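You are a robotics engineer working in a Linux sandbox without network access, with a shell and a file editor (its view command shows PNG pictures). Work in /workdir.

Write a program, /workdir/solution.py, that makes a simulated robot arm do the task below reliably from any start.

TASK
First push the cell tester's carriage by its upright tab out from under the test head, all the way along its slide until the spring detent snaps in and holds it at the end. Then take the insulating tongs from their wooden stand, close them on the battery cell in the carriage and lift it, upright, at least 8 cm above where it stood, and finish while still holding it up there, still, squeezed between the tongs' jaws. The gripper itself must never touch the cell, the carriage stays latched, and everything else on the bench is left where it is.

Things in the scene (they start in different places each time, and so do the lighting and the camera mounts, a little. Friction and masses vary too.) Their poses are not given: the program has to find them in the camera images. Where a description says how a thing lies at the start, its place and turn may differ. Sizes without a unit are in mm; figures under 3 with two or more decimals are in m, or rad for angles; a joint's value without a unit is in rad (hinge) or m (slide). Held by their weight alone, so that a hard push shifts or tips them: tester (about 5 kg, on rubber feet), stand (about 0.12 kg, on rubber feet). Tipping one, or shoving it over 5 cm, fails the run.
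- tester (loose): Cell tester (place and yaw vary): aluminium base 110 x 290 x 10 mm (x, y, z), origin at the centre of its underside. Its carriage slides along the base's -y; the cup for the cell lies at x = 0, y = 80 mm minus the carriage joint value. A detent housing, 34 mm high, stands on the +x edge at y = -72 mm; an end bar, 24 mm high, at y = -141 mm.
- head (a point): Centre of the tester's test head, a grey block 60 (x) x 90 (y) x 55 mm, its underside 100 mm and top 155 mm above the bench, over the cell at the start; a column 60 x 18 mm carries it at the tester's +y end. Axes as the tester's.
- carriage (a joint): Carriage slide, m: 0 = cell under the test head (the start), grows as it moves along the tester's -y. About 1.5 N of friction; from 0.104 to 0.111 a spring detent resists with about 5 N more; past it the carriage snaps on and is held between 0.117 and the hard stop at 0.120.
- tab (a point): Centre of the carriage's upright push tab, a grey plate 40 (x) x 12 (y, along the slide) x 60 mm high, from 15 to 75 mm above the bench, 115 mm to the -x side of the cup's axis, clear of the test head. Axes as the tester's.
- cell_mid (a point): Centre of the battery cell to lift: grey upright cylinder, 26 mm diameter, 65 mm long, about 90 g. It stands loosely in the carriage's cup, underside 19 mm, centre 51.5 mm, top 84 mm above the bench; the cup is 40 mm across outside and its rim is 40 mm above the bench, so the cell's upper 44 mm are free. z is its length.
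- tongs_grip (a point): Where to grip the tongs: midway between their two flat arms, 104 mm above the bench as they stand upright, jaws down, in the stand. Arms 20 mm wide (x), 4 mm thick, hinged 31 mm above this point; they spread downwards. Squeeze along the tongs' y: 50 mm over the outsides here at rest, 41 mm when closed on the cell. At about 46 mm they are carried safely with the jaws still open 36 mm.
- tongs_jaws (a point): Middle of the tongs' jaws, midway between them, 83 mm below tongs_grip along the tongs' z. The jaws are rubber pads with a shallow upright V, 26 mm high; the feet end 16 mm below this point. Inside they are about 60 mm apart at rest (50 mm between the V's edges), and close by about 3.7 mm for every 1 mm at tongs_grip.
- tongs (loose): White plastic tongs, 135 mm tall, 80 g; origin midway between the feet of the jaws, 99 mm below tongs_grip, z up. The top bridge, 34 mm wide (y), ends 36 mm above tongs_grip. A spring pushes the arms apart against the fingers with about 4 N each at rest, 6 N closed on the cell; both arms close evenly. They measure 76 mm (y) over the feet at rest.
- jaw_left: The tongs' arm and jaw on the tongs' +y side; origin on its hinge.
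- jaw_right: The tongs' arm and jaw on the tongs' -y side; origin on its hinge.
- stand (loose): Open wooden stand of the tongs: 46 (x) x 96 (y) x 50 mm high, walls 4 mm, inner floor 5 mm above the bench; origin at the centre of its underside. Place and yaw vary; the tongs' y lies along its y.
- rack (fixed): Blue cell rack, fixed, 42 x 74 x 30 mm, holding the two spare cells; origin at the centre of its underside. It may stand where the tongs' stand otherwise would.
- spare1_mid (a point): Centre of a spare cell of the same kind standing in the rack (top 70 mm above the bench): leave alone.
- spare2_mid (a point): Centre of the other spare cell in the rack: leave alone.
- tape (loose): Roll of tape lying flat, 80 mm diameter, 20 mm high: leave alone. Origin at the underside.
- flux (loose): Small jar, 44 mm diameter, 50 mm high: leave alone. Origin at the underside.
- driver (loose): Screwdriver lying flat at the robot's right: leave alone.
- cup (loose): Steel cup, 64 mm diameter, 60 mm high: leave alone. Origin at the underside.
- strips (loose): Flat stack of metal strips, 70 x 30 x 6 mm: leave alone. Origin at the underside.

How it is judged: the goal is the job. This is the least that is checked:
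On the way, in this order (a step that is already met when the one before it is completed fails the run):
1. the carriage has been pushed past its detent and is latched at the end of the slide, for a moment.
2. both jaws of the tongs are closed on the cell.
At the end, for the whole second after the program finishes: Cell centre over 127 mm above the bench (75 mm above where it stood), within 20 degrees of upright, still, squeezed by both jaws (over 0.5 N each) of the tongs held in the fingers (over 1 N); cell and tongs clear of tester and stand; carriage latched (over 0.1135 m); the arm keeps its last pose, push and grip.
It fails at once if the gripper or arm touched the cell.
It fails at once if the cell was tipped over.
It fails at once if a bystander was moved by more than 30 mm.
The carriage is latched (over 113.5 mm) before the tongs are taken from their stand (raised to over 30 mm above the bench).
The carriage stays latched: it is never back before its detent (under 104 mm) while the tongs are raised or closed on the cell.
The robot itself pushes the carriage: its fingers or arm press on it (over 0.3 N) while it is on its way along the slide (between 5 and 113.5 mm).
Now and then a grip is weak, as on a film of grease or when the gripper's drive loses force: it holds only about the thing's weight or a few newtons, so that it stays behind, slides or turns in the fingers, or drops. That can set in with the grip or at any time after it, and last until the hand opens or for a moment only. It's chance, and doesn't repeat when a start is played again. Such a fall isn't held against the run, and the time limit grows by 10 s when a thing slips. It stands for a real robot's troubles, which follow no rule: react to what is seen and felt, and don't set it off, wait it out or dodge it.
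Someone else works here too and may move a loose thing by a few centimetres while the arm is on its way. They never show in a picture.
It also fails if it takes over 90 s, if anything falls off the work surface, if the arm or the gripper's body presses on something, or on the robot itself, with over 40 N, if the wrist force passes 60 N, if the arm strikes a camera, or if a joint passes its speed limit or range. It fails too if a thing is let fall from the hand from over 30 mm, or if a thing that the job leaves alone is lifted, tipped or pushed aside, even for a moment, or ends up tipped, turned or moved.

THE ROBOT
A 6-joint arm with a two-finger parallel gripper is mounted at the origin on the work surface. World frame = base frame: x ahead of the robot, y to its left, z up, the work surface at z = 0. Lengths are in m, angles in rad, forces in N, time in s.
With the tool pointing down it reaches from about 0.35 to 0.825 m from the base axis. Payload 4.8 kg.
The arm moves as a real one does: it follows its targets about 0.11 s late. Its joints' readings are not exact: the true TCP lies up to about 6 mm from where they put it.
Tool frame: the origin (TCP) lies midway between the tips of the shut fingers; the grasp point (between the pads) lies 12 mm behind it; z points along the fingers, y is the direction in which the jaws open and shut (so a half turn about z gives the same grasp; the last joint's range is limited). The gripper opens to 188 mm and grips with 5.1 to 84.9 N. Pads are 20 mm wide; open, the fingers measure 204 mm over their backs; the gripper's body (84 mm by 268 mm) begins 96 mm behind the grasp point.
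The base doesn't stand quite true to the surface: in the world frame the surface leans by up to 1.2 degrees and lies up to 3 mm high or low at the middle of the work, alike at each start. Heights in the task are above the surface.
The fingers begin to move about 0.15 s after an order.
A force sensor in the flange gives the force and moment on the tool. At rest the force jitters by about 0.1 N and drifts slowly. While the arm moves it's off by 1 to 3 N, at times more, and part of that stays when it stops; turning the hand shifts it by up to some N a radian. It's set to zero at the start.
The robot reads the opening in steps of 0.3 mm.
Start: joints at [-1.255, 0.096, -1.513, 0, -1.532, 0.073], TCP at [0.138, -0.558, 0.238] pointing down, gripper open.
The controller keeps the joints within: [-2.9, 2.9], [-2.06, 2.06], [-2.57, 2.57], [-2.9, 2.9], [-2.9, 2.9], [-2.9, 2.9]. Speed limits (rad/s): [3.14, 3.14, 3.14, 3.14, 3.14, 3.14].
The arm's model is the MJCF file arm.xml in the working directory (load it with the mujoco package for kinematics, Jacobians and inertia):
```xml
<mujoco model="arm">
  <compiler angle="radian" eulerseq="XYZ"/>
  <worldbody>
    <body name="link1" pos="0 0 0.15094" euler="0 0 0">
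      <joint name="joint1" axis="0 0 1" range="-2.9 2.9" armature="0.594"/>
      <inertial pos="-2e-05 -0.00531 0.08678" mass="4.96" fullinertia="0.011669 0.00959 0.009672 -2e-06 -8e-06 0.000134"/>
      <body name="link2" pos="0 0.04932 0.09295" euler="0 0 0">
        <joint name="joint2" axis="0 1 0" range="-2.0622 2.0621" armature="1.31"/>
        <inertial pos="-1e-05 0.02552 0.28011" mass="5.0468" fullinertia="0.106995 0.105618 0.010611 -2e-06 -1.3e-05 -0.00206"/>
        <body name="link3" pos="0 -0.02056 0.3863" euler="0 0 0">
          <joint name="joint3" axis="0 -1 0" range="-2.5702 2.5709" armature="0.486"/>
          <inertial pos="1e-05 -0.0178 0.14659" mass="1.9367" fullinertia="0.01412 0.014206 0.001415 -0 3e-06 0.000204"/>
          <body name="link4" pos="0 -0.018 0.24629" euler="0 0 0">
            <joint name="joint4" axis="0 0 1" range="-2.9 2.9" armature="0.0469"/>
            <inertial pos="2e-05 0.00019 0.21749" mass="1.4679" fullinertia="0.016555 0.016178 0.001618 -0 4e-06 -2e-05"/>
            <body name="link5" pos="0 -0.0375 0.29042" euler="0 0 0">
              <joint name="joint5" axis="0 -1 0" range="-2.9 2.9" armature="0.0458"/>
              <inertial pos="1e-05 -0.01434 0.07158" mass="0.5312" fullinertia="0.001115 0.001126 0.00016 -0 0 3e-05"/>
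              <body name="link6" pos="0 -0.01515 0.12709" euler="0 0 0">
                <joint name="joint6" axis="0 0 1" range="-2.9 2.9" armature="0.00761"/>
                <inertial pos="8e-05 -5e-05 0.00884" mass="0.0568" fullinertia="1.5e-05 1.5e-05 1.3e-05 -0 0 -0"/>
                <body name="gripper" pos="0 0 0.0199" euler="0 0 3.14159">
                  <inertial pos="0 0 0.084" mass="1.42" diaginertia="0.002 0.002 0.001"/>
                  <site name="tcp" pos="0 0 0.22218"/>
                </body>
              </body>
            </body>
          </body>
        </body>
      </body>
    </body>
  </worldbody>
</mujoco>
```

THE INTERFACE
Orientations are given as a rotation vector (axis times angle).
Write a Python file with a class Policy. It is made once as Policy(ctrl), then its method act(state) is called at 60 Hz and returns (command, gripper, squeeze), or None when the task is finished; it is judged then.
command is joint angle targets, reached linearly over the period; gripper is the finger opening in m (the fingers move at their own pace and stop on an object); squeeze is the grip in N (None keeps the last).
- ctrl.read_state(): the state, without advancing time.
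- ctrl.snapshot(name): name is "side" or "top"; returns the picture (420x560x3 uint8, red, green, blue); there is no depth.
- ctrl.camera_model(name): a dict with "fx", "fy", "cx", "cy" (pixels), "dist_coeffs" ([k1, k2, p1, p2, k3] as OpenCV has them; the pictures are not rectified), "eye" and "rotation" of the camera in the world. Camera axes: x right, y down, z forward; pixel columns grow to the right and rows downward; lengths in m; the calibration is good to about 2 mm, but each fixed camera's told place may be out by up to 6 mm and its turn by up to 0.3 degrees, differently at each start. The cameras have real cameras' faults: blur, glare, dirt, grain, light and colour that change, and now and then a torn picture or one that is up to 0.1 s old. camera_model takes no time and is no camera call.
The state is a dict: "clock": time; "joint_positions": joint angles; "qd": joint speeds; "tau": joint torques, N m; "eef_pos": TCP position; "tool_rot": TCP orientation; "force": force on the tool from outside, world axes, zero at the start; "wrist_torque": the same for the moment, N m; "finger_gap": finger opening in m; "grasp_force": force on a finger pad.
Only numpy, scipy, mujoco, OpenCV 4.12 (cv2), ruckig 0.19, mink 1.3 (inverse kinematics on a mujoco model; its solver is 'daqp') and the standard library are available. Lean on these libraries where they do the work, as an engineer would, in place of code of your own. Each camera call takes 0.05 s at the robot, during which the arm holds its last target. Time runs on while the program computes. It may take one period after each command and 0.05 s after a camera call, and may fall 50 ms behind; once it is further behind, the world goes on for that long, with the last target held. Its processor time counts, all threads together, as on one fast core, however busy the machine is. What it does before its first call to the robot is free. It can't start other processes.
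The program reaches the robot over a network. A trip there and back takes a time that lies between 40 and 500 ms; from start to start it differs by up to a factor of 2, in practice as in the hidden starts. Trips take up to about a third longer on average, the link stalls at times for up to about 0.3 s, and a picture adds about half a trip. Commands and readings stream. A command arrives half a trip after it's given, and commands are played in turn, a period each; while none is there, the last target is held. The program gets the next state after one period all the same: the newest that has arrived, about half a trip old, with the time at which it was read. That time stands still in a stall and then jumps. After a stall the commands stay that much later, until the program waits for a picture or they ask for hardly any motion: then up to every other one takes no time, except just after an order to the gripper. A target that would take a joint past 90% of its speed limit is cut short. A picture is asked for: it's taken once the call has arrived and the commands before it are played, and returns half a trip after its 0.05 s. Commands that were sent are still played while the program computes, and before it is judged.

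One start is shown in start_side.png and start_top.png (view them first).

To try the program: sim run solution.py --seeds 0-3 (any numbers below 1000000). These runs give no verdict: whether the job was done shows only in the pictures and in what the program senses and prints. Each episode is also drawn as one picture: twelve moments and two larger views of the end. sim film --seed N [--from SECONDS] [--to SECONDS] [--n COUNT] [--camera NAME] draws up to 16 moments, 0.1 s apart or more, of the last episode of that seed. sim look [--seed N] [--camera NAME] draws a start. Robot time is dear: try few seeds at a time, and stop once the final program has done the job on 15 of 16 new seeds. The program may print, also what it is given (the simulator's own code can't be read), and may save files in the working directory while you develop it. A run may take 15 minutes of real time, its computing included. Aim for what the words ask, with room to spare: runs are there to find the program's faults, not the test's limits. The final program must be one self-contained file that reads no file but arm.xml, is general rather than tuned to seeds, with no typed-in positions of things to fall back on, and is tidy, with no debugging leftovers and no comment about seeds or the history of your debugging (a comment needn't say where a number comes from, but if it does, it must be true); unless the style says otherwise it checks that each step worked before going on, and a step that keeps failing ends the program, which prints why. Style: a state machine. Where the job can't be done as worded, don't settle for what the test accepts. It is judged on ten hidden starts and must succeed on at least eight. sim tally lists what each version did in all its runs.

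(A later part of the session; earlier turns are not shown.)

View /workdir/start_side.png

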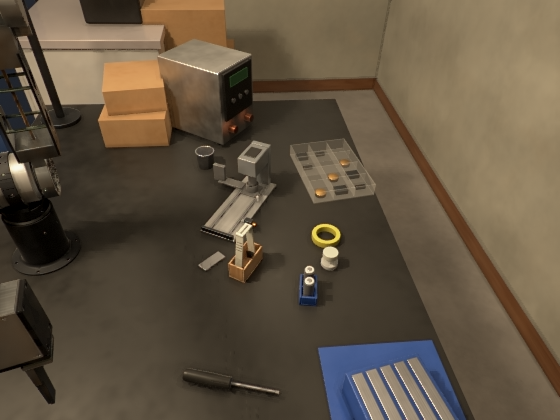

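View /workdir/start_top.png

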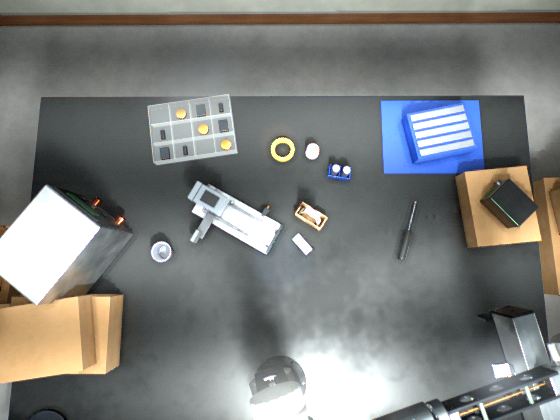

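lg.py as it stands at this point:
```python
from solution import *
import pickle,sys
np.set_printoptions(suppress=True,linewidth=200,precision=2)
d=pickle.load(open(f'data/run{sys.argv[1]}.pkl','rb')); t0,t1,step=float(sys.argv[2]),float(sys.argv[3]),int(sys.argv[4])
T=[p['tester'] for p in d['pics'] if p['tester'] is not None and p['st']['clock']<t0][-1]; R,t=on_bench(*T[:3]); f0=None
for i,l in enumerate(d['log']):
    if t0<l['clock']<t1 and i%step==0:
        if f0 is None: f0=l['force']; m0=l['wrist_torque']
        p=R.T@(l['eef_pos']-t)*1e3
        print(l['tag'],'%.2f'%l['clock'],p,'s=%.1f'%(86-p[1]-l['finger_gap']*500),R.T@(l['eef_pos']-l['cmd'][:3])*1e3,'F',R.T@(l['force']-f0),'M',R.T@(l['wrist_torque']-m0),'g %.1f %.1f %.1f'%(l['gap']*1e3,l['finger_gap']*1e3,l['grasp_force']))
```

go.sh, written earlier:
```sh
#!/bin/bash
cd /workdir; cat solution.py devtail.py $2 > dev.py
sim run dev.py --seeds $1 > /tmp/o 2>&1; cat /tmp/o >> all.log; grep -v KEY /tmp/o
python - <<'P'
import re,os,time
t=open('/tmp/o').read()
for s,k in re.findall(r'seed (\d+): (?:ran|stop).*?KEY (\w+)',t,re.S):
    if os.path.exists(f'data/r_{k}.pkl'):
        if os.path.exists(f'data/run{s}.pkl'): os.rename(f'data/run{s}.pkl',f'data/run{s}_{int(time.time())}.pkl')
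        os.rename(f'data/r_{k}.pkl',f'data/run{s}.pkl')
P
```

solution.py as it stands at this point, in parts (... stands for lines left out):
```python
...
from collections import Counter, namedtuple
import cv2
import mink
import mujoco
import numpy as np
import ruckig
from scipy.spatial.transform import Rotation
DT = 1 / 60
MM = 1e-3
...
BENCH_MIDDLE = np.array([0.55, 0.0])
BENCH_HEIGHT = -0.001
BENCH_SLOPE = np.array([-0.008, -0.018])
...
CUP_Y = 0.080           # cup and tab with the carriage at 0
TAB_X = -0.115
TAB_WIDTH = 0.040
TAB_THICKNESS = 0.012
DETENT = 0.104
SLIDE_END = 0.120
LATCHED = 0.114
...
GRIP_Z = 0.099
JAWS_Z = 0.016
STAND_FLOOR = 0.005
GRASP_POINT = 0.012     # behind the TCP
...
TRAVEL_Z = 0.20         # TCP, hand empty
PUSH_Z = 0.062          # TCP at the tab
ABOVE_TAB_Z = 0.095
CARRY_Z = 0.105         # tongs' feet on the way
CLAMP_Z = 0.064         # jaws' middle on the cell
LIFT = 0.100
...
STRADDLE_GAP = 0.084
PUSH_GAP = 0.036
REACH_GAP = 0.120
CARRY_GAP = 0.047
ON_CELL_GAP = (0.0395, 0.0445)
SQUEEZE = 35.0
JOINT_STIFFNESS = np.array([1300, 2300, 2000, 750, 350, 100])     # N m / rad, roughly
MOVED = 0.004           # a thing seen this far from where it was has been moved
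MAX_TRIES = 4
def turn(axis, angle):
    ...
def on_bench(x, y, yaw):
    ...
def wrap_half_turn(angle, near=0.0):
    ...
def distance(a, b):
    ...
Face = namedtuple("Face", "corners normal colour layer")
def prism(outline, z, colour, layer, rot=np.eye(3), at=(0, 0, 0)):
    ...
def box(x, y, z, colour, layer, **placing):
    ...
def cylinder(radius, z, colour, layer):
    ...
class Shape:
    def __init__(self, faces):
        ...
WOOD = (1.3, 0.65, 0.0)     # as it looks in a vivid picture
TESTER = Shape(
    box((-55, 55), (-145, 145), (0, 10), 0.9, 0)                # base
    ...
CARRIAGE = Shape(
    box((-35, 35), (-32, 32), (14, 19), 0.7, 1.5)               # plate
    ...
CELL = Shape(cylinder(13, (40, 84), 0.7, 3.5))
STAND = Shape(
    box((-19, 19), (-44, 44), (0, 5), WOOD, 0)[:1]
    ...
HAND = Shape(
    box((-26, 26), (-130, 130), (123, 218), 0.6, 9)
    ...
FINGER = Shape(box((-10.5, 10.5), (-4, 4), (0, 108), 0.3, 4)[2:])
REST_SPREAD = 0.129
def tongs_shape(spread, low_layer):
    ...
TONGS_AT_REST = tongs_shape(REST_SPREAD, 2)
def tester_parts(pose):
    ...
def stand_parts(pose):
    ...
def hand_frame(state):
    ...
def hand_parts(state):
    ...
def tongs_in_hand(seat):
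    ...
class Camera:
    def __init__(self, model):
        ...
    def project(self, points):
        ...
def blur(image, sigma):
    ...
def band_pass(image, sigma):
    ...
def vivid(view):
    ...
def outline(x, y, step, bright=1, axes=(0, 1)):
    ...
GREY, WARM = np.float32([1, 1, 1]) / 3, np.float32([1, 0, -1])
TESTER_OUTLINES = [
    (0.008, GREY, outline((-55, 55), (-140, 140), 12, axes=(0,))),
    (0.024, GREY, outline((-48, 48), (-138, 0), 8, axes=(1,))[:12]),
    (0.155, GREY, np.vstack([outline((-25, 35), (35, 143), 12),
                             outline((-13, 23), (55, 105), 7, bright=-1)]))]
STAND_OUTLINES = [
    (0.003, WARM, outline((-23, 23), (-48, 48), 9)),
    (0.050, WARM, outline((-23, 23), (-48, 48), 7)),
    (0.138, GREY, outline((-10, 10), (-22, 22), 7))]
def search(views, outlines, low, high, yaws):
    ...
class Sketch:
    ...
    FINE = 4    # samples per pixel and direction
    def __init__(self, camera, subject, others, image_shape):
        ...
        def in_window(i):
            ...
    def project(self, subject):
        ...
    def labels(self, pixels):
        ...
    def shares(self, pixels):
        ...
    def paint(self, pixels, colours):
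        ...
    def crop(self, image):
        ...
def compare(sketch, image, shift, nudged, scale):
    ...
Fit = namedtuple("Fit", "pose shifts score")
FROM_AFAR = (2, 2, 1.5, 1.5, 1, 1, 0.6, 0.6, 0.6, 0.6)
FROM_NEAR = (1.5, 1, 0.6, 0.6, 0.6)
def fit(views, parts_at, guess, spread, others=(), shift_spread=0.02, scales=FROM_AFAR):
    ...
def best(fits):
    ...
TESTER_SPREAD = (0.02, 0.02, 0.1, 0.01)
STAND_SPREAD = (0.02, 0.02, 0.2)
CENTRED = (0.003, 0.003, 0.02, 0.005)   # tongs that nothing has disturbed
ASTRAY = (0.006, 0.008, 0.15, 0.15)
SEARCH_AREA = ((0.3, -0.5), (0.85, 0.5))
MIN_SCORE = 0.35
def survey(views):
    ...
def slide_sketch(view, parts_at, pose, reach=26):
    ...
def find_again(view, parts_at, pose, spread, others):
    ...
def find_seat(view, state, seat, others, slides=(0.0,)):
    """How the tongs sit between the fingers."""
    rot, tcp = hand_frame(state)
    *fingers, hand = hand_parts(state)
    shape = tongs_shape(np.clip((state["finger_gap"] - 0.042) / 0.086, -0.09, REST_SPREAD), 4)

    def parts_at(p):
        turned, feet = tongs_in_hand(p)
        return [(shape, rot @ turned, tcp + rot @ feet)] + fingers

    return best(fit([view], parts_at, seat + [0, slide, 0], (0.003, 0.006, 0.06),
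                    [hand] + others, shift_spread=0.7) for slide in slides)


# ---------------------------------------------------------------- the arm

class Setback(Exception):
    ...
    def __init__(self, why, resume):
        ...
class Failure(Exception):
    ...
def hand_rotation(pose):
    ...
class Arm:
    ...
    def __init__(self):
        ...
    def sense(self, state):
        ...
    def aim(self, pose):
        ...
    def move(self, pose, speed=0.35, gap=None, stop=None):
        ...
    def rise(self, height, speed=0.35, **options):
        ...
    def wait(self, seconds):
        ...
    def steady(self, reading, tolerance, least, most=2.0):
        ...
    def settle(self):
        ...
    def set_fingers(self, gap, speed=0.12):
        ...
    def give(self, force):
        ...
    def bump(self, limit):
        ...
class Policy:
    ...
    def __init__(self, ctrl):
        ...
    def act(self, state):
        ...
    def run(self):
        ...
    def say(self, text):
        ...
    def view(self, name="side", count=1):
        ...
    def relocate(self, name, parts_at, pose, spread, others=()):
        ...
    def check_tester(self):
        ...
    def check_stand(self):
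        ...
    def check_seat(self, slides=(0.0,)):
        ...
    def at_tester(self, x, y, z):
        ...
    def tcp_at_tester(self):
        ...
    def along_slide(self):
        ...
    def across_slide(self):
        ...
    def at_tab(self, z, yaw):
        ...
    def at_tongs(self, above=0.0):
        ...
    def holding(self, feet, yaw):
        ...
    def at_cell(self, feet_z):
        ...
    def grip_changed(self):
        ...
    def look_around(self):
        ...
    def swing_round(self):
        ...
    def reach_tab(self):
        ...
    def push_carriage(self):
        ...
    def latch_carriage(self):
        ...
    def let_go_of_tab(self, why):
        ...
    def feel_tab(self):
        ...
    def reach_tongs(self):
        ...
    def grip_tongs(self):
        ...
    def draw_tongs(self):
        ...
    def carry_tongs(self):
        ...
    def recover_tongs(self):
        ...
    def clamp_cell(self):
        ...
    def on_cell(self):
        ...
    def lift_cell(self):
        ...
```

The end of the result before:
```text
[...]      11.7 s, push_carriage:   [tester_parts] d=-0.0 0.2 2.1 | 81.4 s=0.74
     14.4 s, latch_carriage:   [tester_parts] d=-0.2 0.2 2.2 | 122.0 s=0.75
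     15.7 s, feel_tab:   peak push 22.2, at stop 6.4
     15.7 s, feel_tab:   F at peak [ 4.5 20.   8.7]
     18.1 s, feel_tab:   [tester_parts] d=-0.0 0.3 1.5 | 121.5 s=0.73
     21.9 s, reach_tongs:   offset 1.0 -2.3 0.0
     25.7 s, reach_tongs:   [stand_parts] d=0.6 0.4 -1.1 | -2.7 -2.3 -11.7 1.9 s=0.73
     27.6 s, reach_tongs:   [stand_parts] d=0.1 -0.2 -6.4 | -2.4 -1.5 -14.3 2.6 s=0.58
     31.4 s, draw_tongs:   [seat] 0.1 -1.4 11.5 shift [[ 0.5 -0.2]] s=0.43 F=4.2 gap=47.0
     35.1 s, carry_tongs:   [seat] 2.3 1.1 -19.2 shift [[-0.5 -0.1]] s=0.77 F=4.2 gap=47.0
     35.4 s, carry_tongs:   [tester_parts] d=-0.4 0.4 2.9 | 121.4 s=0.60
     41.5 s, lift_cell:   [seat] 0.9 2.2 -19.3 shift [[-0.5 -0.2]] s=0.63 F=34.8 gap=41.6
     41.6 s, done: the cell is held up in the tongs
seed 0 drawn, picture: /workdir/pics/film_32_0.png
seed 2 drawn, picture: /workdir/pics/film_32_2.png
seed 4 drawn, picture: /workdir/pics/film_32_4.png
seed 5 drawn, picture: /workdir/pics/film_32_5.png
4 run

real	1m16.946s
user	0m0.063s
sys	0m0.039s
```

```bash
cd /workdir; cat > ov.py <<'E'
from solution import *
import pickle,sys
def cam_of(d,p):
    c=Camera(d['cam'][p['name']]); c.eye=p['eye']; c.shift=p['shift']; return c
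def overlay(cam,img,subject,others,shift=(0,0),size=(70,100),f=5):
    sk=Sketch(cam,subject,others,img.shape); uv=sk.pixels+shift; size=np.array(size)
    c=np.clip((sk.low+sk.high)//2-size//2,0,np.array([560,420])-size)
    a=cv2.resize(np.clip(img[c[1]:c[1]+size[1],c[0]:c[0]+size[0],::-1],0,255).astype(np.uint8),None,fx=f,fy=f,interpolation=cv2.INTER_CUBIC)
    lab=np.zeros(a.shape[:2],np.uint8); q=np.rint(((uv-c+.5)*f-.5)*16).astype(np.int32)
    for k,sp in enumerate(sk.spans): cv2.fillConvexPoly(lab,q[sp],(k+1)*int(sk.is_subject[k+1]),8,4)
    e=(lab!=np.roll(lab,1,0))|(lab!=np.roll(lab,1,1)); a[e]=a[e]*.4+np.array([0,0,150]); return a
if __name__=='__main__':
    rows=[]
    for s in sys.argv[1:]:
        d=pickle.load(open(f'data/run{s}.pkl','rb')); col=[]
        for tag in('draw_tongs','carry_tongs','lift_cell'):
            p=[p for p in d['pics'] if p['tag']==tag][0]; cam=cam_of(d,p); img=p['img'].astype(np.float32); st=p['st']
            oth=tester_parts(p['tester'])+stand_parts(p['stand'][:3]); f=find_seat((cam,img),st,p['seat'],oth)
            rot,tcp=hand_frame(st); tu,ft=tongs_in_hand(f.pose); *fi,h=hand_parts(st)
            col.append(overlay(cam,img,[(tongs_shape((st['finger_gap']-.042)/.086,4),rot@tu,tcp+rot@ft)]+fi,[h]+oth,f.shifts[0]))
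        rows.append(np.vstack(col))
    cv2.imwrite('z.png',np.hstack(rows))
E
python ov.py 0 1 2 4 5
```

View /workdir/z.png

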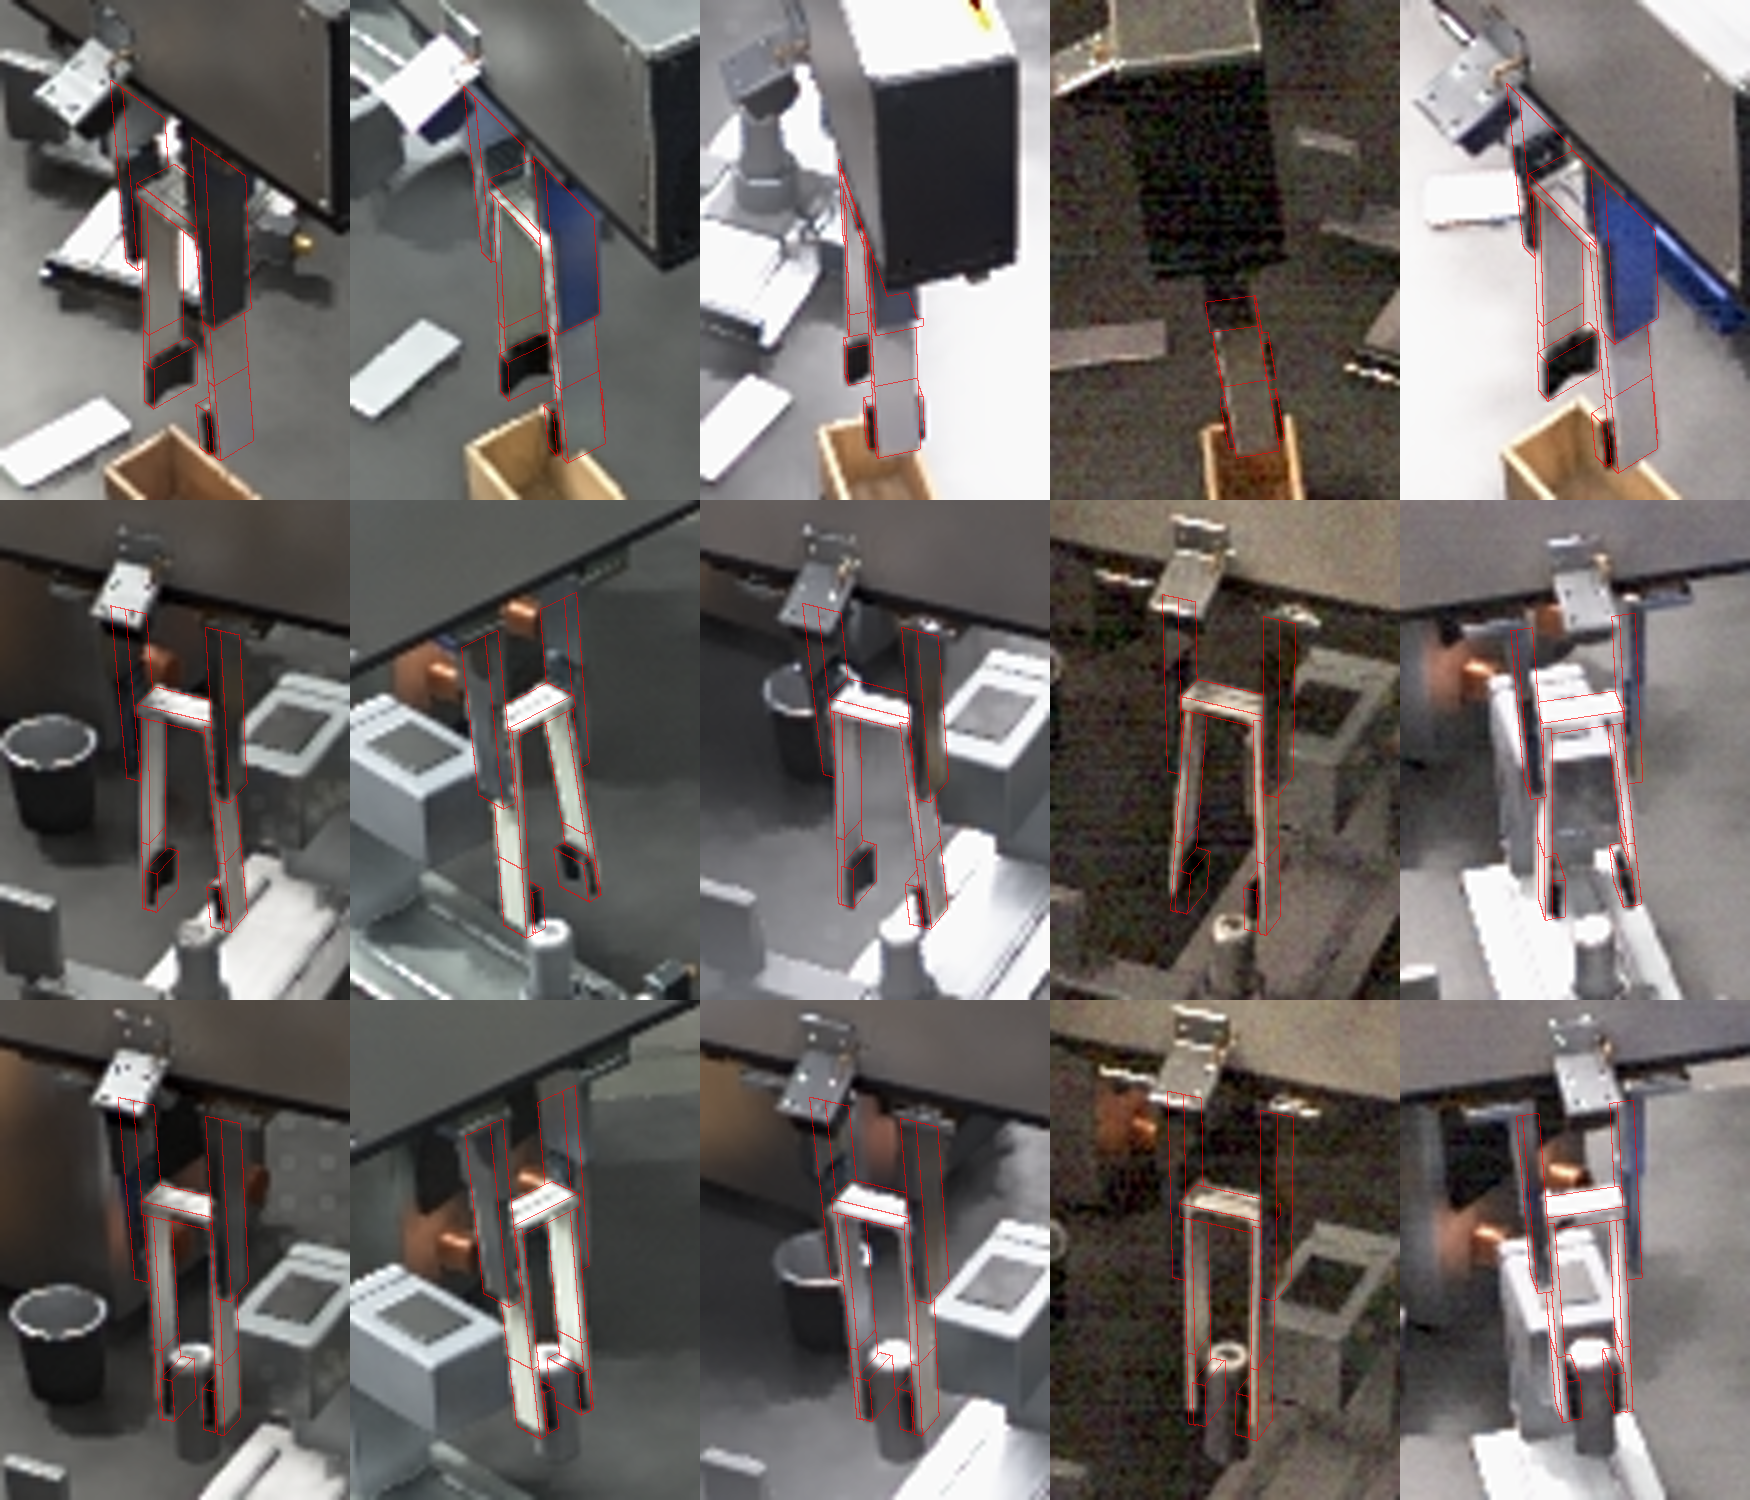

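```bash
cd /workdir; sed -i 's/(0.003, 0.006, 0.06)/(0.003, 0.004, 0.02)/' solution.py; ./go.sh 6-13 | grep -v -E "d=-?0\.[0-9] -?0\.[0-9] |drawn|F at peak"
```

```text
seed 6: ran (41.44 s, 2.27 s of it while the program computed)
  peaks (forces smoothed over 0.04 s; joint_speed as a share of its limit): {'wrist_N': 21.13, 'joint_speed': 0.52}
  printed:
      1.3 s, look_around:   tester 493.2 58.9 -192.2 0.4 0.81 [ 1.6 -1.8  0.3  0.3] stand 676.0 -195.5 49.6 -3.7 -3.8 -5.7 -1.2 0.80
     16.0 s, feel_tab:   peak push 19.3, at stop 14.2
     22.0 s, reach_tongs:   offset -0.0 -0.2 0.0
     31.2 s, draw_tongs:   [seat] -0.5 2.0 4.2 shift [[ 0.5 -2. ]] s=0.75 F=4.3 gap=47.0
     33.7 s, carry_tongs:   [seat] 0.0 0.3 -5.5 shift [[-0.1  0.1]] s=0.66 F=4.3 gap=47.0
     39.9 s, lift_cell:   [seat] -0.9 -2.9 28.7 shift [[-0.2  0. ]] s=0.52 F=35.0 gap=41.3
     40.0 s, done: the cell is held up in the tongs
seed 7: ran (44.07 s, 2.12 s of it while the program computed)
  peaks (forces smoothed over 0.04 s; joint_speed as a share of its limit): {'wrist_N': 22.79, 'joint_speed': 0.52}
  printed:
      1.8 s, look_around:   tester 564.8 277.6 74.6 0.4 0.81 [-0.9 -1.7 -0.6 -0.8] stand 469.6 -109.4 -126.3 3.7 -0.1 20.8 -0.4 0.79
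     17.4 s, feel_tab:   peak push 21.7, at stop 11.0
     23.4 s, reach_tongs:   offset 2.8 1.6 0.0
     27.3 s, reach_tongs:   [stand_parts] d=1.4 1.7 -1.1 | 4.2 -0.6 26.8 -0.7 s=0.85
     33.3 s, draw_tongs:   [seat] -1.5 0.7 6.7 shift [[ 0.4 -0.8]] s=0.72 F=4.1 gap=47.0
     36.1 s, carry_tongs:   [seat] -2.4 0.2 4.3 shift [[ 0.  -0.1]] s=0.75 F=4.1 gap=47.0
     42.5 s, lift_cell:   [seat] -0.3 3.2 9.7 shift [[ 0.1 -0.2]] s=0.63 F=35.0 gap=41.3
     42.6 s, done: the cell is held up in the tongs
seed 8: ran (42.91 s, 2.42 s of it while the program computed)
  peaks (forces smoothed over 0.04 s; joint_speed as a share of its limit): {'wrist_N': 21.29, 'joint_speed': 0.52}
  printed:
      1.4 s, look_around:   tester 608.7 72.8 110.3 -0.2 0.88 [ 0.7  2.3  2.5 -1.2] stand 553.1 -265.8 -303.0 -0.7 -0.8 4.3 -1.3 0.82
     17.0 s, feel_tab:   peak push 18.8, at stop 11.6
     22.8 s, reach_tongs:   offset 1.2 -6.9 0.0
     32.4 s, draw_tongs:   [seat] -0.9 -0.9 -2.5 shift [[-0.4  0.2]] s=0.79 F=4.6 gap=47.0
     35.2 s, carry_tongs:   [seat] 4.6 -1.0 -32.0 shift [[-0.  -0.3]] s=0.61 F=4.6 gap=47.0
     41.4 s, lift_cell:   [seat] 2.9 0.5 -49.0 shift [[-0.4 -0.4]] s=0.75 F=34.7 gap=41.6
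     41.5 s, done: the cell is held up in the tongs
seed 9: ran (43.91 s, 2.22 s of it while the program computed)
  peaks (forces smoothed over 0.04 s; joint_speed as a share of its limit): {'wrist_N': 21.55, 'joint_speed': 0.52}
  printed:
      1.8 s, look_around:   tester 545.1 160.5 -26.8 0.1 0.69 [-2.3 -1.1 -1.3 -2.1] stand 625.3 -324.5 -339.3 -0.5 -1.8 11.9 2.6 0.65
     16.6 s, feel_tab:   peak push 20.3, at stop 10.0
     22.6 s, reach_tongs:   offset -1.5 -2.7 0.0
     26.5 s, reach_tongs:   [stand_parts] d=1.1 0.8 -2.3 | -0.4 0.6 -0.4 1.8 s=0.81
     32.5 s, draw_tongs:   [seat] -1.1 -1.3 -0.5 shift [[-0.6  0.6]] s=0.82 F=4.4 gap=47.0
     35.8 s, carry_tongs:   [seat] -1.9 1.6 22.7 shift [[ 0.1 -0.1]] s=0.70 F=4.4 gap=47.0
     36.2 s, carry_tongs:   [tester_parts] d=-0.0 1.0 3.8 | 120.4 s=0.61
     42.4 s, lift_cell:   [seat] -0.8 -2.9 9.2 shift [[-0.1 -0.2]] s=0.51 F=34.8 gap=41.6
     42.4 s, done: the cell is held up in the tongs
seed 10: ran (40.33 s, 2.23 s of it while the program computed)
  peaks (forces smoothed over 0.04 s; joint_speed as a share of its limit): {'wrist_N': 20.61, 'joint_speed': 0.52}
  printed:
      1.2 s, look_around:   tester 557.7 186.0 -427.7 -0.0 0.81 [ 0.8 -4.2 -2.  -1.7] stand 669.9 -110.5 773.8 -3.8 -0.4 8.1 -5.5 0.81
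     15.2 s, feel_tab:   peak push 20.4, at stop 10.3
     21.0 s, reach_tongs:   offset 4.1 3.9 0.0
     24.4 s, reach_tongs:   [stand_parts] d=1.2 1.3 2.5 | -4.9 -1.2 24.0 -7.1 s=0.84
     30.0 s, draw_tongs:   [seat] 1.2 -0.2 19.5 shift [[0.1 0.1]] s=0.27 F=4.2 gap=47.0
     32.6 s, carry_tongs:   [seat] 1.0 2.1 11.2 shift [[ 0.1 -0.2]] s=0.52 F=4.2 gap=47.0
     38.8 s, lift_cell:   [seat] -2.0 0.7 13.1 shift [[ 0.3 -0.1]] s=0.50 F=35.0 gap=41.6
     38.9 s, done: the cell is held up in the tongs
seed 11: ran (42.73 s, 1.95 s of it while the program computed)
  peaks (forces smoothed over 0.04 s; joint_speed as a share of its limit): {'wrist_N': 20.66, 'joint_speed': 0.52}
  printed:
      1.8 s, look_around:   tester 447.8 209.2 -140.4 0.4 0.57 [ 1.8 -2.4 -1.5  0.5] stand 533.7 -101.5 -5.7 0.6 -1.0 16.4 3.8 0.78
     16.6 s, feel_tab:   peak push 20.4, at stop 11.6
     22.4 s, reach_tongs:   offset 5.5 0.8 0.0
     26.0 s, reach_tongs:   [stand_parts] d=-1.8 1.3 7.4 | 0.7 -1.4 15.1 6.1 s=0.75
     31.9 s, draw_tongs:   [seat] -0.3 0.7 -6.4 shift [[ 0.2 -0.4]] s=0.69 F=4.2 gap=47.0
     34.8 s, carry_tongs:   [seat] -7.8 -1.2 14.1 shift [[ 0.1 -0.4]] s=0.76 F=4.2 gap=47.0
     41.2 s, lift_cell:   [seat] -6.7 -2.2 14.8 shift [[-0.1 -0.1]] s=0.71 F=34.7 gap=41.6
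     41.2 s, done: the cell is held up in the tongs
seed 12: ran (59.56 s, 3.76 s of it while the program computed)
  peaks (forces smoothed over 0.04 s; joint_speed as a share of its limit): {'wrist_N': 17.24, 'joint_speed': 0.53}
  printed:
      1.6 s, look_around:   tester 576.9 170.3 -95.2 0.5 0.82 [-2.8  1.5  3.4 -0.1] stand 634.8 -150.3 -518.4 0.4 -0.5 -13.6 -2.4 0.77
     16.8 s, feel_tab:   peak push 15.9, at stop 15.8
     19.4 s, feel_tab: the carriage has not latched
     19.4 s, reach_tab:   offset 0.0 0.0 0.0
     30.0 s, feel_tab:   peak push 7.9, at stop 7.9
     32.3 s, feel_tab: the carriage has not latched
     32.3 s, reach_tab:   offset 0.0 0.0 0.0
     43.0 s, feel_tab:   peak push 8.1, at stop 8.1
     45.2 s, feel_tab: the carriage has not latched
     45.2 s, reach_tab:   offset 0.0 0.0 0.0
     55.8 s, feel_tab:   peak push 8.3, at stop 8.3
     58.1 s, feel_tab: the carriage has not latched
     58.1 s, feel_tab: giving up: tried 4 times: the carriage has not latched
seed 13: ran (42.77 s, 2.33 s of it while the program computed)
  peaks (forces smoothed over 0.04 s; joint_speed as a share of its limit): {'wrist_N': 22.14, 'joint_speed': 0.52}
  printed:
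      1.2 s, look_around:   tester 525.3 174.6 -151.6 0.2 0.73 [ 0.5 -1.  -0.7 -3.2] stand 531.9 -97.4 -81.2 0.4 -2.5 4.2 1.0 0.64
     16.1 s, feel_tab:   peak push 21.7, at stop 11.9
     21.9 s, reach_tongs:   offset 4.6 -3.8 0.0
     25.5 s, reach_tongs:   [stand_parts] d=0.1 1.1 -2.5 | 0.5 -1.3 2.5 2.1 s=0.77
     31.6 s, draw_tongs:   [seat] -0.1 5.4 16.8 shift [[-0.1 -0.3]] s=0.84 F=4.1 gap=47.0
     35.0 s, carry_tongs:   [seat] -0.5 3.2 9.0 shift [[ 0.1 -0.2]] s=0.78 F=4.1 gap=47.0
     41.3 s, lift_cell:   [seat] -0.4 3.0 4.6 shift [[ 0.  -0.2]] s=0.68 F=35.0 gap=41.3
     41.4 s, done: the cell is held up in the tongs
8 run
```

```bash
cd /workdir; sed -n '/^seed 12: ran/,/^seed 13/p' /tmp/o | head -24; python lg.py 12 12.3 16 5;  python lg.py 12 24 29 12
```

```text
seed 12: ran (59.56 s, 3.76 s of it while the program computed)
  peaks (forces smoothed over 0.04 s; joint_speed as a share of its limit): {'wrist_N': 17.24, 'joint_speed': 0.53}
  printed:
    KEY 042304b6
      1.6 s, look_around:   tester 576.9 170.3 -95.2 0.5 0.82 [-2.8  1.5  3.4 -0.1] stand 634.8 -150.3 -518.4 0.4 -0.5 -13.6 -2.4 0.77
      6.8 s, reach_tab:   [tester_parts] d=0.2 0.5 2.4 | 0.1 s=0.84
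      8.6 s, reach_tab:   [tester_parts] d=0.2 0.7 2.2 | -0.4 s=0.84
     12.7 s, push_carriage:   [tester_parts] d=0.1 0.5 1.4 | 74.9 s=0.79
     15.5 s, latch_carriage:   [tester_parts] d=-0.0 0.4 1.2 | 114.2 s=0.81
     16.8 s, feel_tab:   peak push 15.9, at stop 15.8
     16.8 s, feel_tab:   F at peak [ 3.5 13.5  5.7]
     19.3 s, feel_tab:   [tester_parts] d=-0.0 0.4 2.4 | 109.4 s=0.75
     19.4 s, feel_tab: the carriage has not latched
     19.4 s, reach_tab:   offset 0.0 0.0 0.0
     22.6 s, reach_tab:   [tester_parts] d=0.0 0.4 0.5 | 108.4 s=0.83
     24.5 s, reach_tab:   [tester_parts] d=0.1 0.5 0.5 | 106.7 s=0.83
     27.2 s, push_carriage:   [tester_parts] d=0.0 0.6 0.3 | 113.5 s=0.82
     28.7 s, latch_carriage:   [tester_parts] d=0.0 0.4 0.6 | 114.2 s=0.80
     30.0 s, feel_tab:   peak push 7.9, at stop 7.9
     30.0 s, feel_tab:   F at peak [0.3 8.8 1.4]
     32.1 s, feel_tab:   [tester_parts] d=-0.0 0.4 2.2 | 109.3 s=0.76
     32.3 s, feel_tab: the carriage has not latched
     32.3 s, reach_tab:   offset 0.0 0.0 0.0
     35.5 s, reach_tab:   [tester_parts] d=0.0 0.7 0.1 | 108.7 s=0.84
push_carriage 12.31 [-114.86  -14.17   62.08] s=82.1 [ 0.14 -0.17  0.08] F [0. 0. 0.] M [0. 0. 0.] g 36.0 36.2 0.7
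latch_carriage 12.79 [-114.77  -14.16   62.  ] s=82.1 [ 0.23 -0.16  0.  ] F [-0.26 -0.07 -0.25] M [-0.06 -0.03  0.01] g 36.0 36.2 0.6
latch_carriage 12.88 [-114.77  -14.14   62.  ] s=82.1 [0.23 0.18 0.  ] F [-0.07  0.17  0.13] M [-0.06 -0.03  0.01] g 36.0 36.2 0.7
latch_carriage 12.96 [-114.77  -14.15   61.99] s=82.1 [ 0.23  1.77 -0.01] F [0.06 0.02 0.05] M [-0.05 -0.04  0.01] g 36.0 36.2 0.6
latch_carriage 13.04 [-114.76  -14.16   62.  ] s=82.1 [0.24 4.7  0.  ] F [0.24 0.14 0.26] M [-0.06 -0.03  0.01] g 36.0 36.2 0.6
latch_carriage 13.12 [-114.73  -14.16   61.97] s=82.1 [ 0.27  8.04 -0.03] F [-0.42  0.59  0.2 ] M [0.04 0.03 0.02] g 36.0 36.2 0.8
latch_carriage 13.21 [-114.69  -15.34   61.93] s=83.3 [ 0.31 10.21 -0.07] F [-0.28  0.28  0.19] M [0.07 0.03 0.01] g 36.0 36.2 0.8
latch_carriage 13.29 [-114.69  -17.9    61.94] s=85.8 [ 0.31 11.01 -0.06] F [-0.48  0.76 -0.34] M [0.05 0.04 0.02] g 36.0 36.2 0.8
latch_carriage 13.38 [-114.7   -21.17   61.95] s=89.1 [ 0.3  11.08 -0.05] F [-0.52  0.38 -0.23] M [0.03 0.01 0.  ] g 36.0 36.2 0.8
latch_carriage 13.46 [-114.73  -24.58   61.95] s=92.5 [ 0.27 11.01 -0.05] F [-0.25  0.17 -0.92] M [ 0.03 -0.    0.02] g 36.0 36.2 0.8
latch_carriage 13.54 [-114.75  -27.99   61.97] s=95.9 [ 0.25 10.43 -0.03] F [-0.43 -0.6  -0.25] M [ 0.03 -0.04  0.02] g 36.0 36.2 0.8
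latch_carriage 13.62 [-114.76  -31.38   61.98] s=99.3 [ 0.24  8.46 -0.02] F [ 0.31  0.21 -0.3 ] M [ 0.03 -0.07 -0.  ] g 36.0 36.2 0.8
latch_carriage 13.71 [-114.78  -34.72   61.99] s=102.6 [ 0.22  5.36 -0.01] F [-0.31 -0.67 -0.24] M [ 0.01 -0.12  0.01] g 36.0 36.2 0.8
latch_carriage 13.79 [-114.81  -37.64   61.99] s=105.6 [0.22 2.5  0.01] F [ 0.28 -0.45 -0.49] M [-0.04 -0.16 -0.  ] g 36.0 36.2 0.8
latch_carriage 13.88 [-114.8  -39.4   62. ] s=107.3 [0.48 1.38 0.29] F [ 0.96 -0.07 -0.14] M [-0.05 -0.19  0.  ] g 36.0 36.2 0.7
latch_carriage 13.96 [-114.81  -39.94   62.01] s=107.9 [1.12 2.45 0.94] F [ 0.77  0.08 -0.58] M [-0.02 -0.21 -0.01] g 36.0 36.2 0.7
latch_carriage 14.04 [-114.82  -40.07   61.99] s=108.0 [1.96 4.45 1.79] F [ 1.5   0.48 -0.67] M [ 0.   -0.29 -0.01] g 36.0 36.2 0.8
latch_carriage 14.12 [-114.91  -40.58   61.98] s=108.5 [2.74 6.09 2.65] F [2.29 0.88 0.08] M [ 0.04 -0.51 -0.02] g 36.0 36.2 0.8
latch_carriage 14.21 [-115.64  -42.03   61.63] s=110.0 [2.88 6.8  3.17] F [3.34 0.56 0.01] M [ 0.05 -0.52 -0.03] g 36.0 36.2 0.8
latch_carriage 14.29 [-117.03  -44.27   60.73] s=112.2 [2.35 6.72 3.15] F [ 2.31 -0.3   0.69] M [ 0.02 -0.48 -0.02] g 36.0 36.2 0.8
latch_carriage 14.38 [-118.01  -46.41   59.71] s=114.3 [2.24 6.75 3.01] F [ 1.3  -0.01  0.9 ] M [ 0.03 -0.38 -0.02] g 36.0 36.2 0.8
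latch_carriage 14.46 [-118.75  -48.46   58.78] s=116.4 [2.37 6.85 2.95] F [1.99 0.23 0.33] M [ 0.03 -0.38 -0.02] g 36.0 36.2 0.8
latch_carriage 14.54 [-119.49  -50.55   57.86] s=118.5 [2.49 6.92 2.91] F [1.74 0.25 0.26] M [ 0.02 -0.4  -0.01] g 36.0 36.2 0.8
latch_carriage 14.62 [-120.29  -52.64   56.95] s=120.6 [2.56 6.96 2.86] F [1.54 0.51 0.01] M [ 0.02 -0.39 -0.02] g 36.0 36.2 0.8
latch_carriage 14.71 [-120.67  -53.95   56.42] s=121.9 [2.85 7.34 3.02] F [2.05 3.73 1.91] M [ 0.79 -0.36 -0.02] g 36.0 36.2 2.4
latch_carriage 14.79 [-120.64  -54.49   56.3 ] s=122.4 [3.16 7.52 3.18] F [1.7  8.62 3.93] M [ 1.97 -0.31 -0.01] g 36.0 36.2 5.0
latch_carriage 14.88 [-120.64  -55.01   56.19] s=122.9 [3.2  7.07 3.1 ] F [ 1.75 11.2   5.19] M [ 2.61 -0.45 -0.  ] g 36.0 36.2 6.4
latch_carriage 14.96 [-120.64  -55.28   56.1 ] s=123.2 [3.2  6.8  3.02] F [ 2.52 13.31  5.45] M [ 3.13 -0.6  -0.01] g 36.0 36.2 7.5
latch_carriage 15.04 [-120.63  -55.39   56.07] s=123.3 [3.21 6.69 2.98] F [ 3.06 14.14  5.99] M [ 3.33 -0.67 -0.02] g 36.0 36.2 7.9
latch_carriage 15.12 [-120.62  -55.44   56.06] s=123.4 [3.22 6.65 2.97] F [ 3.31 14.3   5.64] M [ 3.34 -0.7  -0.02] g 36.0 36.2 8.0
latch_carriage 15.20 [-120.62  -55.45   56.06] s=123.4 [3.22 6.63 2.97] F [ 3.27 14.41  5.94] M [ 3.32 -0.71 -0.02] g 36.0 36.2 7.9
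latch_carriage 15.72 [-120.63  -55.45   56.05] s=123.4 [3.12 6.4  2.87] F [ 3.7  13.82  5.48] M [ 3.31 -0.72 -0.02] g 36.0 36.2 7.9
latch_carriage 15.80 [-120.62  -55.45   56.06] s=123.4 [2.46 4.75 2.21] F [ 3.35 14.1   5.85] M [ 3.32 -0.71 -0.02] g 36.0 36.2 7.9
latch_carriage 15.88 [-120.63  -55.45   56.05] s=123.4 [1.13 1.46 0.87] F [ 3.35 14.09  5.85] M [ 3.31 -0.72 -0.02] g 36.0 36.2 7.9
latch_carriage 15.97 [-120.61  -55.45   56.07] s=123.4 [-0.3  -2.15 -0.58] F [ 2.94 14.15  5.45] M [ 3.31 -0.71 -0.02] g 36.0 36.2 7.9
reach_tab 24.12 [-115.05  -27.47   95.44] s=71.6 [-0.05  0.96  0.44] F [0. 0. 0.] M [0. 0. 0.] g 84.0 83.8 0.0
reach_tab 24.73 [-115.38  -27.66   95.01] s=71.7 [-0.38  0.73  0.77] F [ 0.36  0.15 -0.44] M [ 0.   -0.01 -0.  ] g 84.0 83.8 0.0
reach_tab 24.93 [-115.14  -28.02   95.04] s=72.1 [-0.14  0.01  7.53] F [ 0.33  0.22 -0.24] M [-0.01  0.    0.01] g 84.0 83.8 0.0
reach_tab 25.12 [-115.04  -28.12   90.1 ] s=72.2 [-0.04 -0.51 10.59] F [ 0.1   0.47 -0.1 ] M [ 0.01 -0.03  0.01] g 84.0 83.8 0.0
reach_tab 25.32 [-115.02  -27.97   82.15] s=72.0 [-0.02 -0.78 10.63] F [ 0.6  -0.14 -0.19] M [ 0.01 -0.03  0.01] g 84.0 83.8 0.0
reach_tab 25.52 [-114.76  -27.93   74.23] s=72.0 [ 0.24 -1.14 10.31] F [-0.55  0.09  0.4 ] M [ 0.01 -0.02  0.  ] g 84.0 83.8 0.0
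reach_tab 25.73 [-114.67  -27.72   66.33] s=71.8 [ 0.33 -1.03  4.33] F [ 0.31  0.34 -0.7 ] M [ 0.02 -0.02  0.01] g 84.0 83.8 0.0
push_carriage 25.93 [-114.65  -27.64   62.17] s=71.7 [0.35 2.08 0.17] F [-0.05  0.51 -0.44] M [ 0.01 -0.02  0.01] g 77.9 83.8 0.0
push_carriage 26.12 [-115.08  -27.87   61.49] s=72.0 [-0.08 11.58 -0.51] F [ 0.78 -0.22  0.16] M [ 0.02 -0.02 -0.  ] g 58.5 83.8 0.0
push_carriage 26.32 [-116.45  -33.9    60.  ] s=82.8 [-1.45 14.87 -2.  ] F [-0.29  0.58  0.09] M [ 0.   -0.02  0.02] g 39.8 74.2 0.0
push_carriage 26.52 [-115.32  -44.69   61.25] s=103.3 [-0.32  6.   -0.75] F [ 0.44  0.17 -0.46] M [-0.01  0.    0.  ] g 36.0 54.7 0.0
push_carriage 26.73 [-113.49  -53.15   61.8 ] s=119.9 [ 1.51 -2.46 -0.2 ] F [ 0.45  0.75 -0.11] M [-0.02 -0.01  0.  ] g 36.0 38.4 0.0
push_carriage 26.93 [-113.75  -52.91   61.99] s=120.8 [ 1.25 -2.22 -0.01] F [ 0.07  0.05 -0.12] M [-0.01 -0.02  0.02] g 36.0 36.2 0.0
latch_carriage 27.54 [-114.78  -51.     62.05] s=119.1 [0.62 0.64 0.43] F [ 0.3  -0.14 -0.5 ] M [-0.   -0.01 -0.  ] g 36.0 35.8 0.0
latch_carriage 27.74 [-114.92  -51.01   61.91] s=119.1 [2.52 5.42 2.19] F [ 0.04 -0.06 -0.84] M [ 0.01 -0.03 -0.  ] g 36.0 35.8 0.0
latch_carriage 27.94 [-118.05  -53.5    60.48] s=121.6 [0.94 6.56 2.19] F [ 0.04 -0.21  0.01] M [ 0.01 -0.01  0.  ] g 36.0 35.8 0.0
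latch_carriage 28.14 [-118.67  -54.34   59.07] s=122.3 [0.39 5.88 0.85] F [2.03 2.32 0.5 ] M [ 0.42 -0.42 -0.03] g 36.0 36.2 0.9
latch_carriage 28.34 [-118.76  -54.83   58.97] s=122.7 [0.3  5.4  0.75] F [0.85 7.94 1.18] M [ 1.79 -0.13 -0.01] g 36.0 36.2 3.9
latch_carriage 28.95 [-118.78  -54.87   58.95] s=122.8 [-0.53  3.46 -0.01] F [0.73 8.13 0.89] M [ 1.83 -0.1  -0.01] g 36.0 36.2 4.0
```

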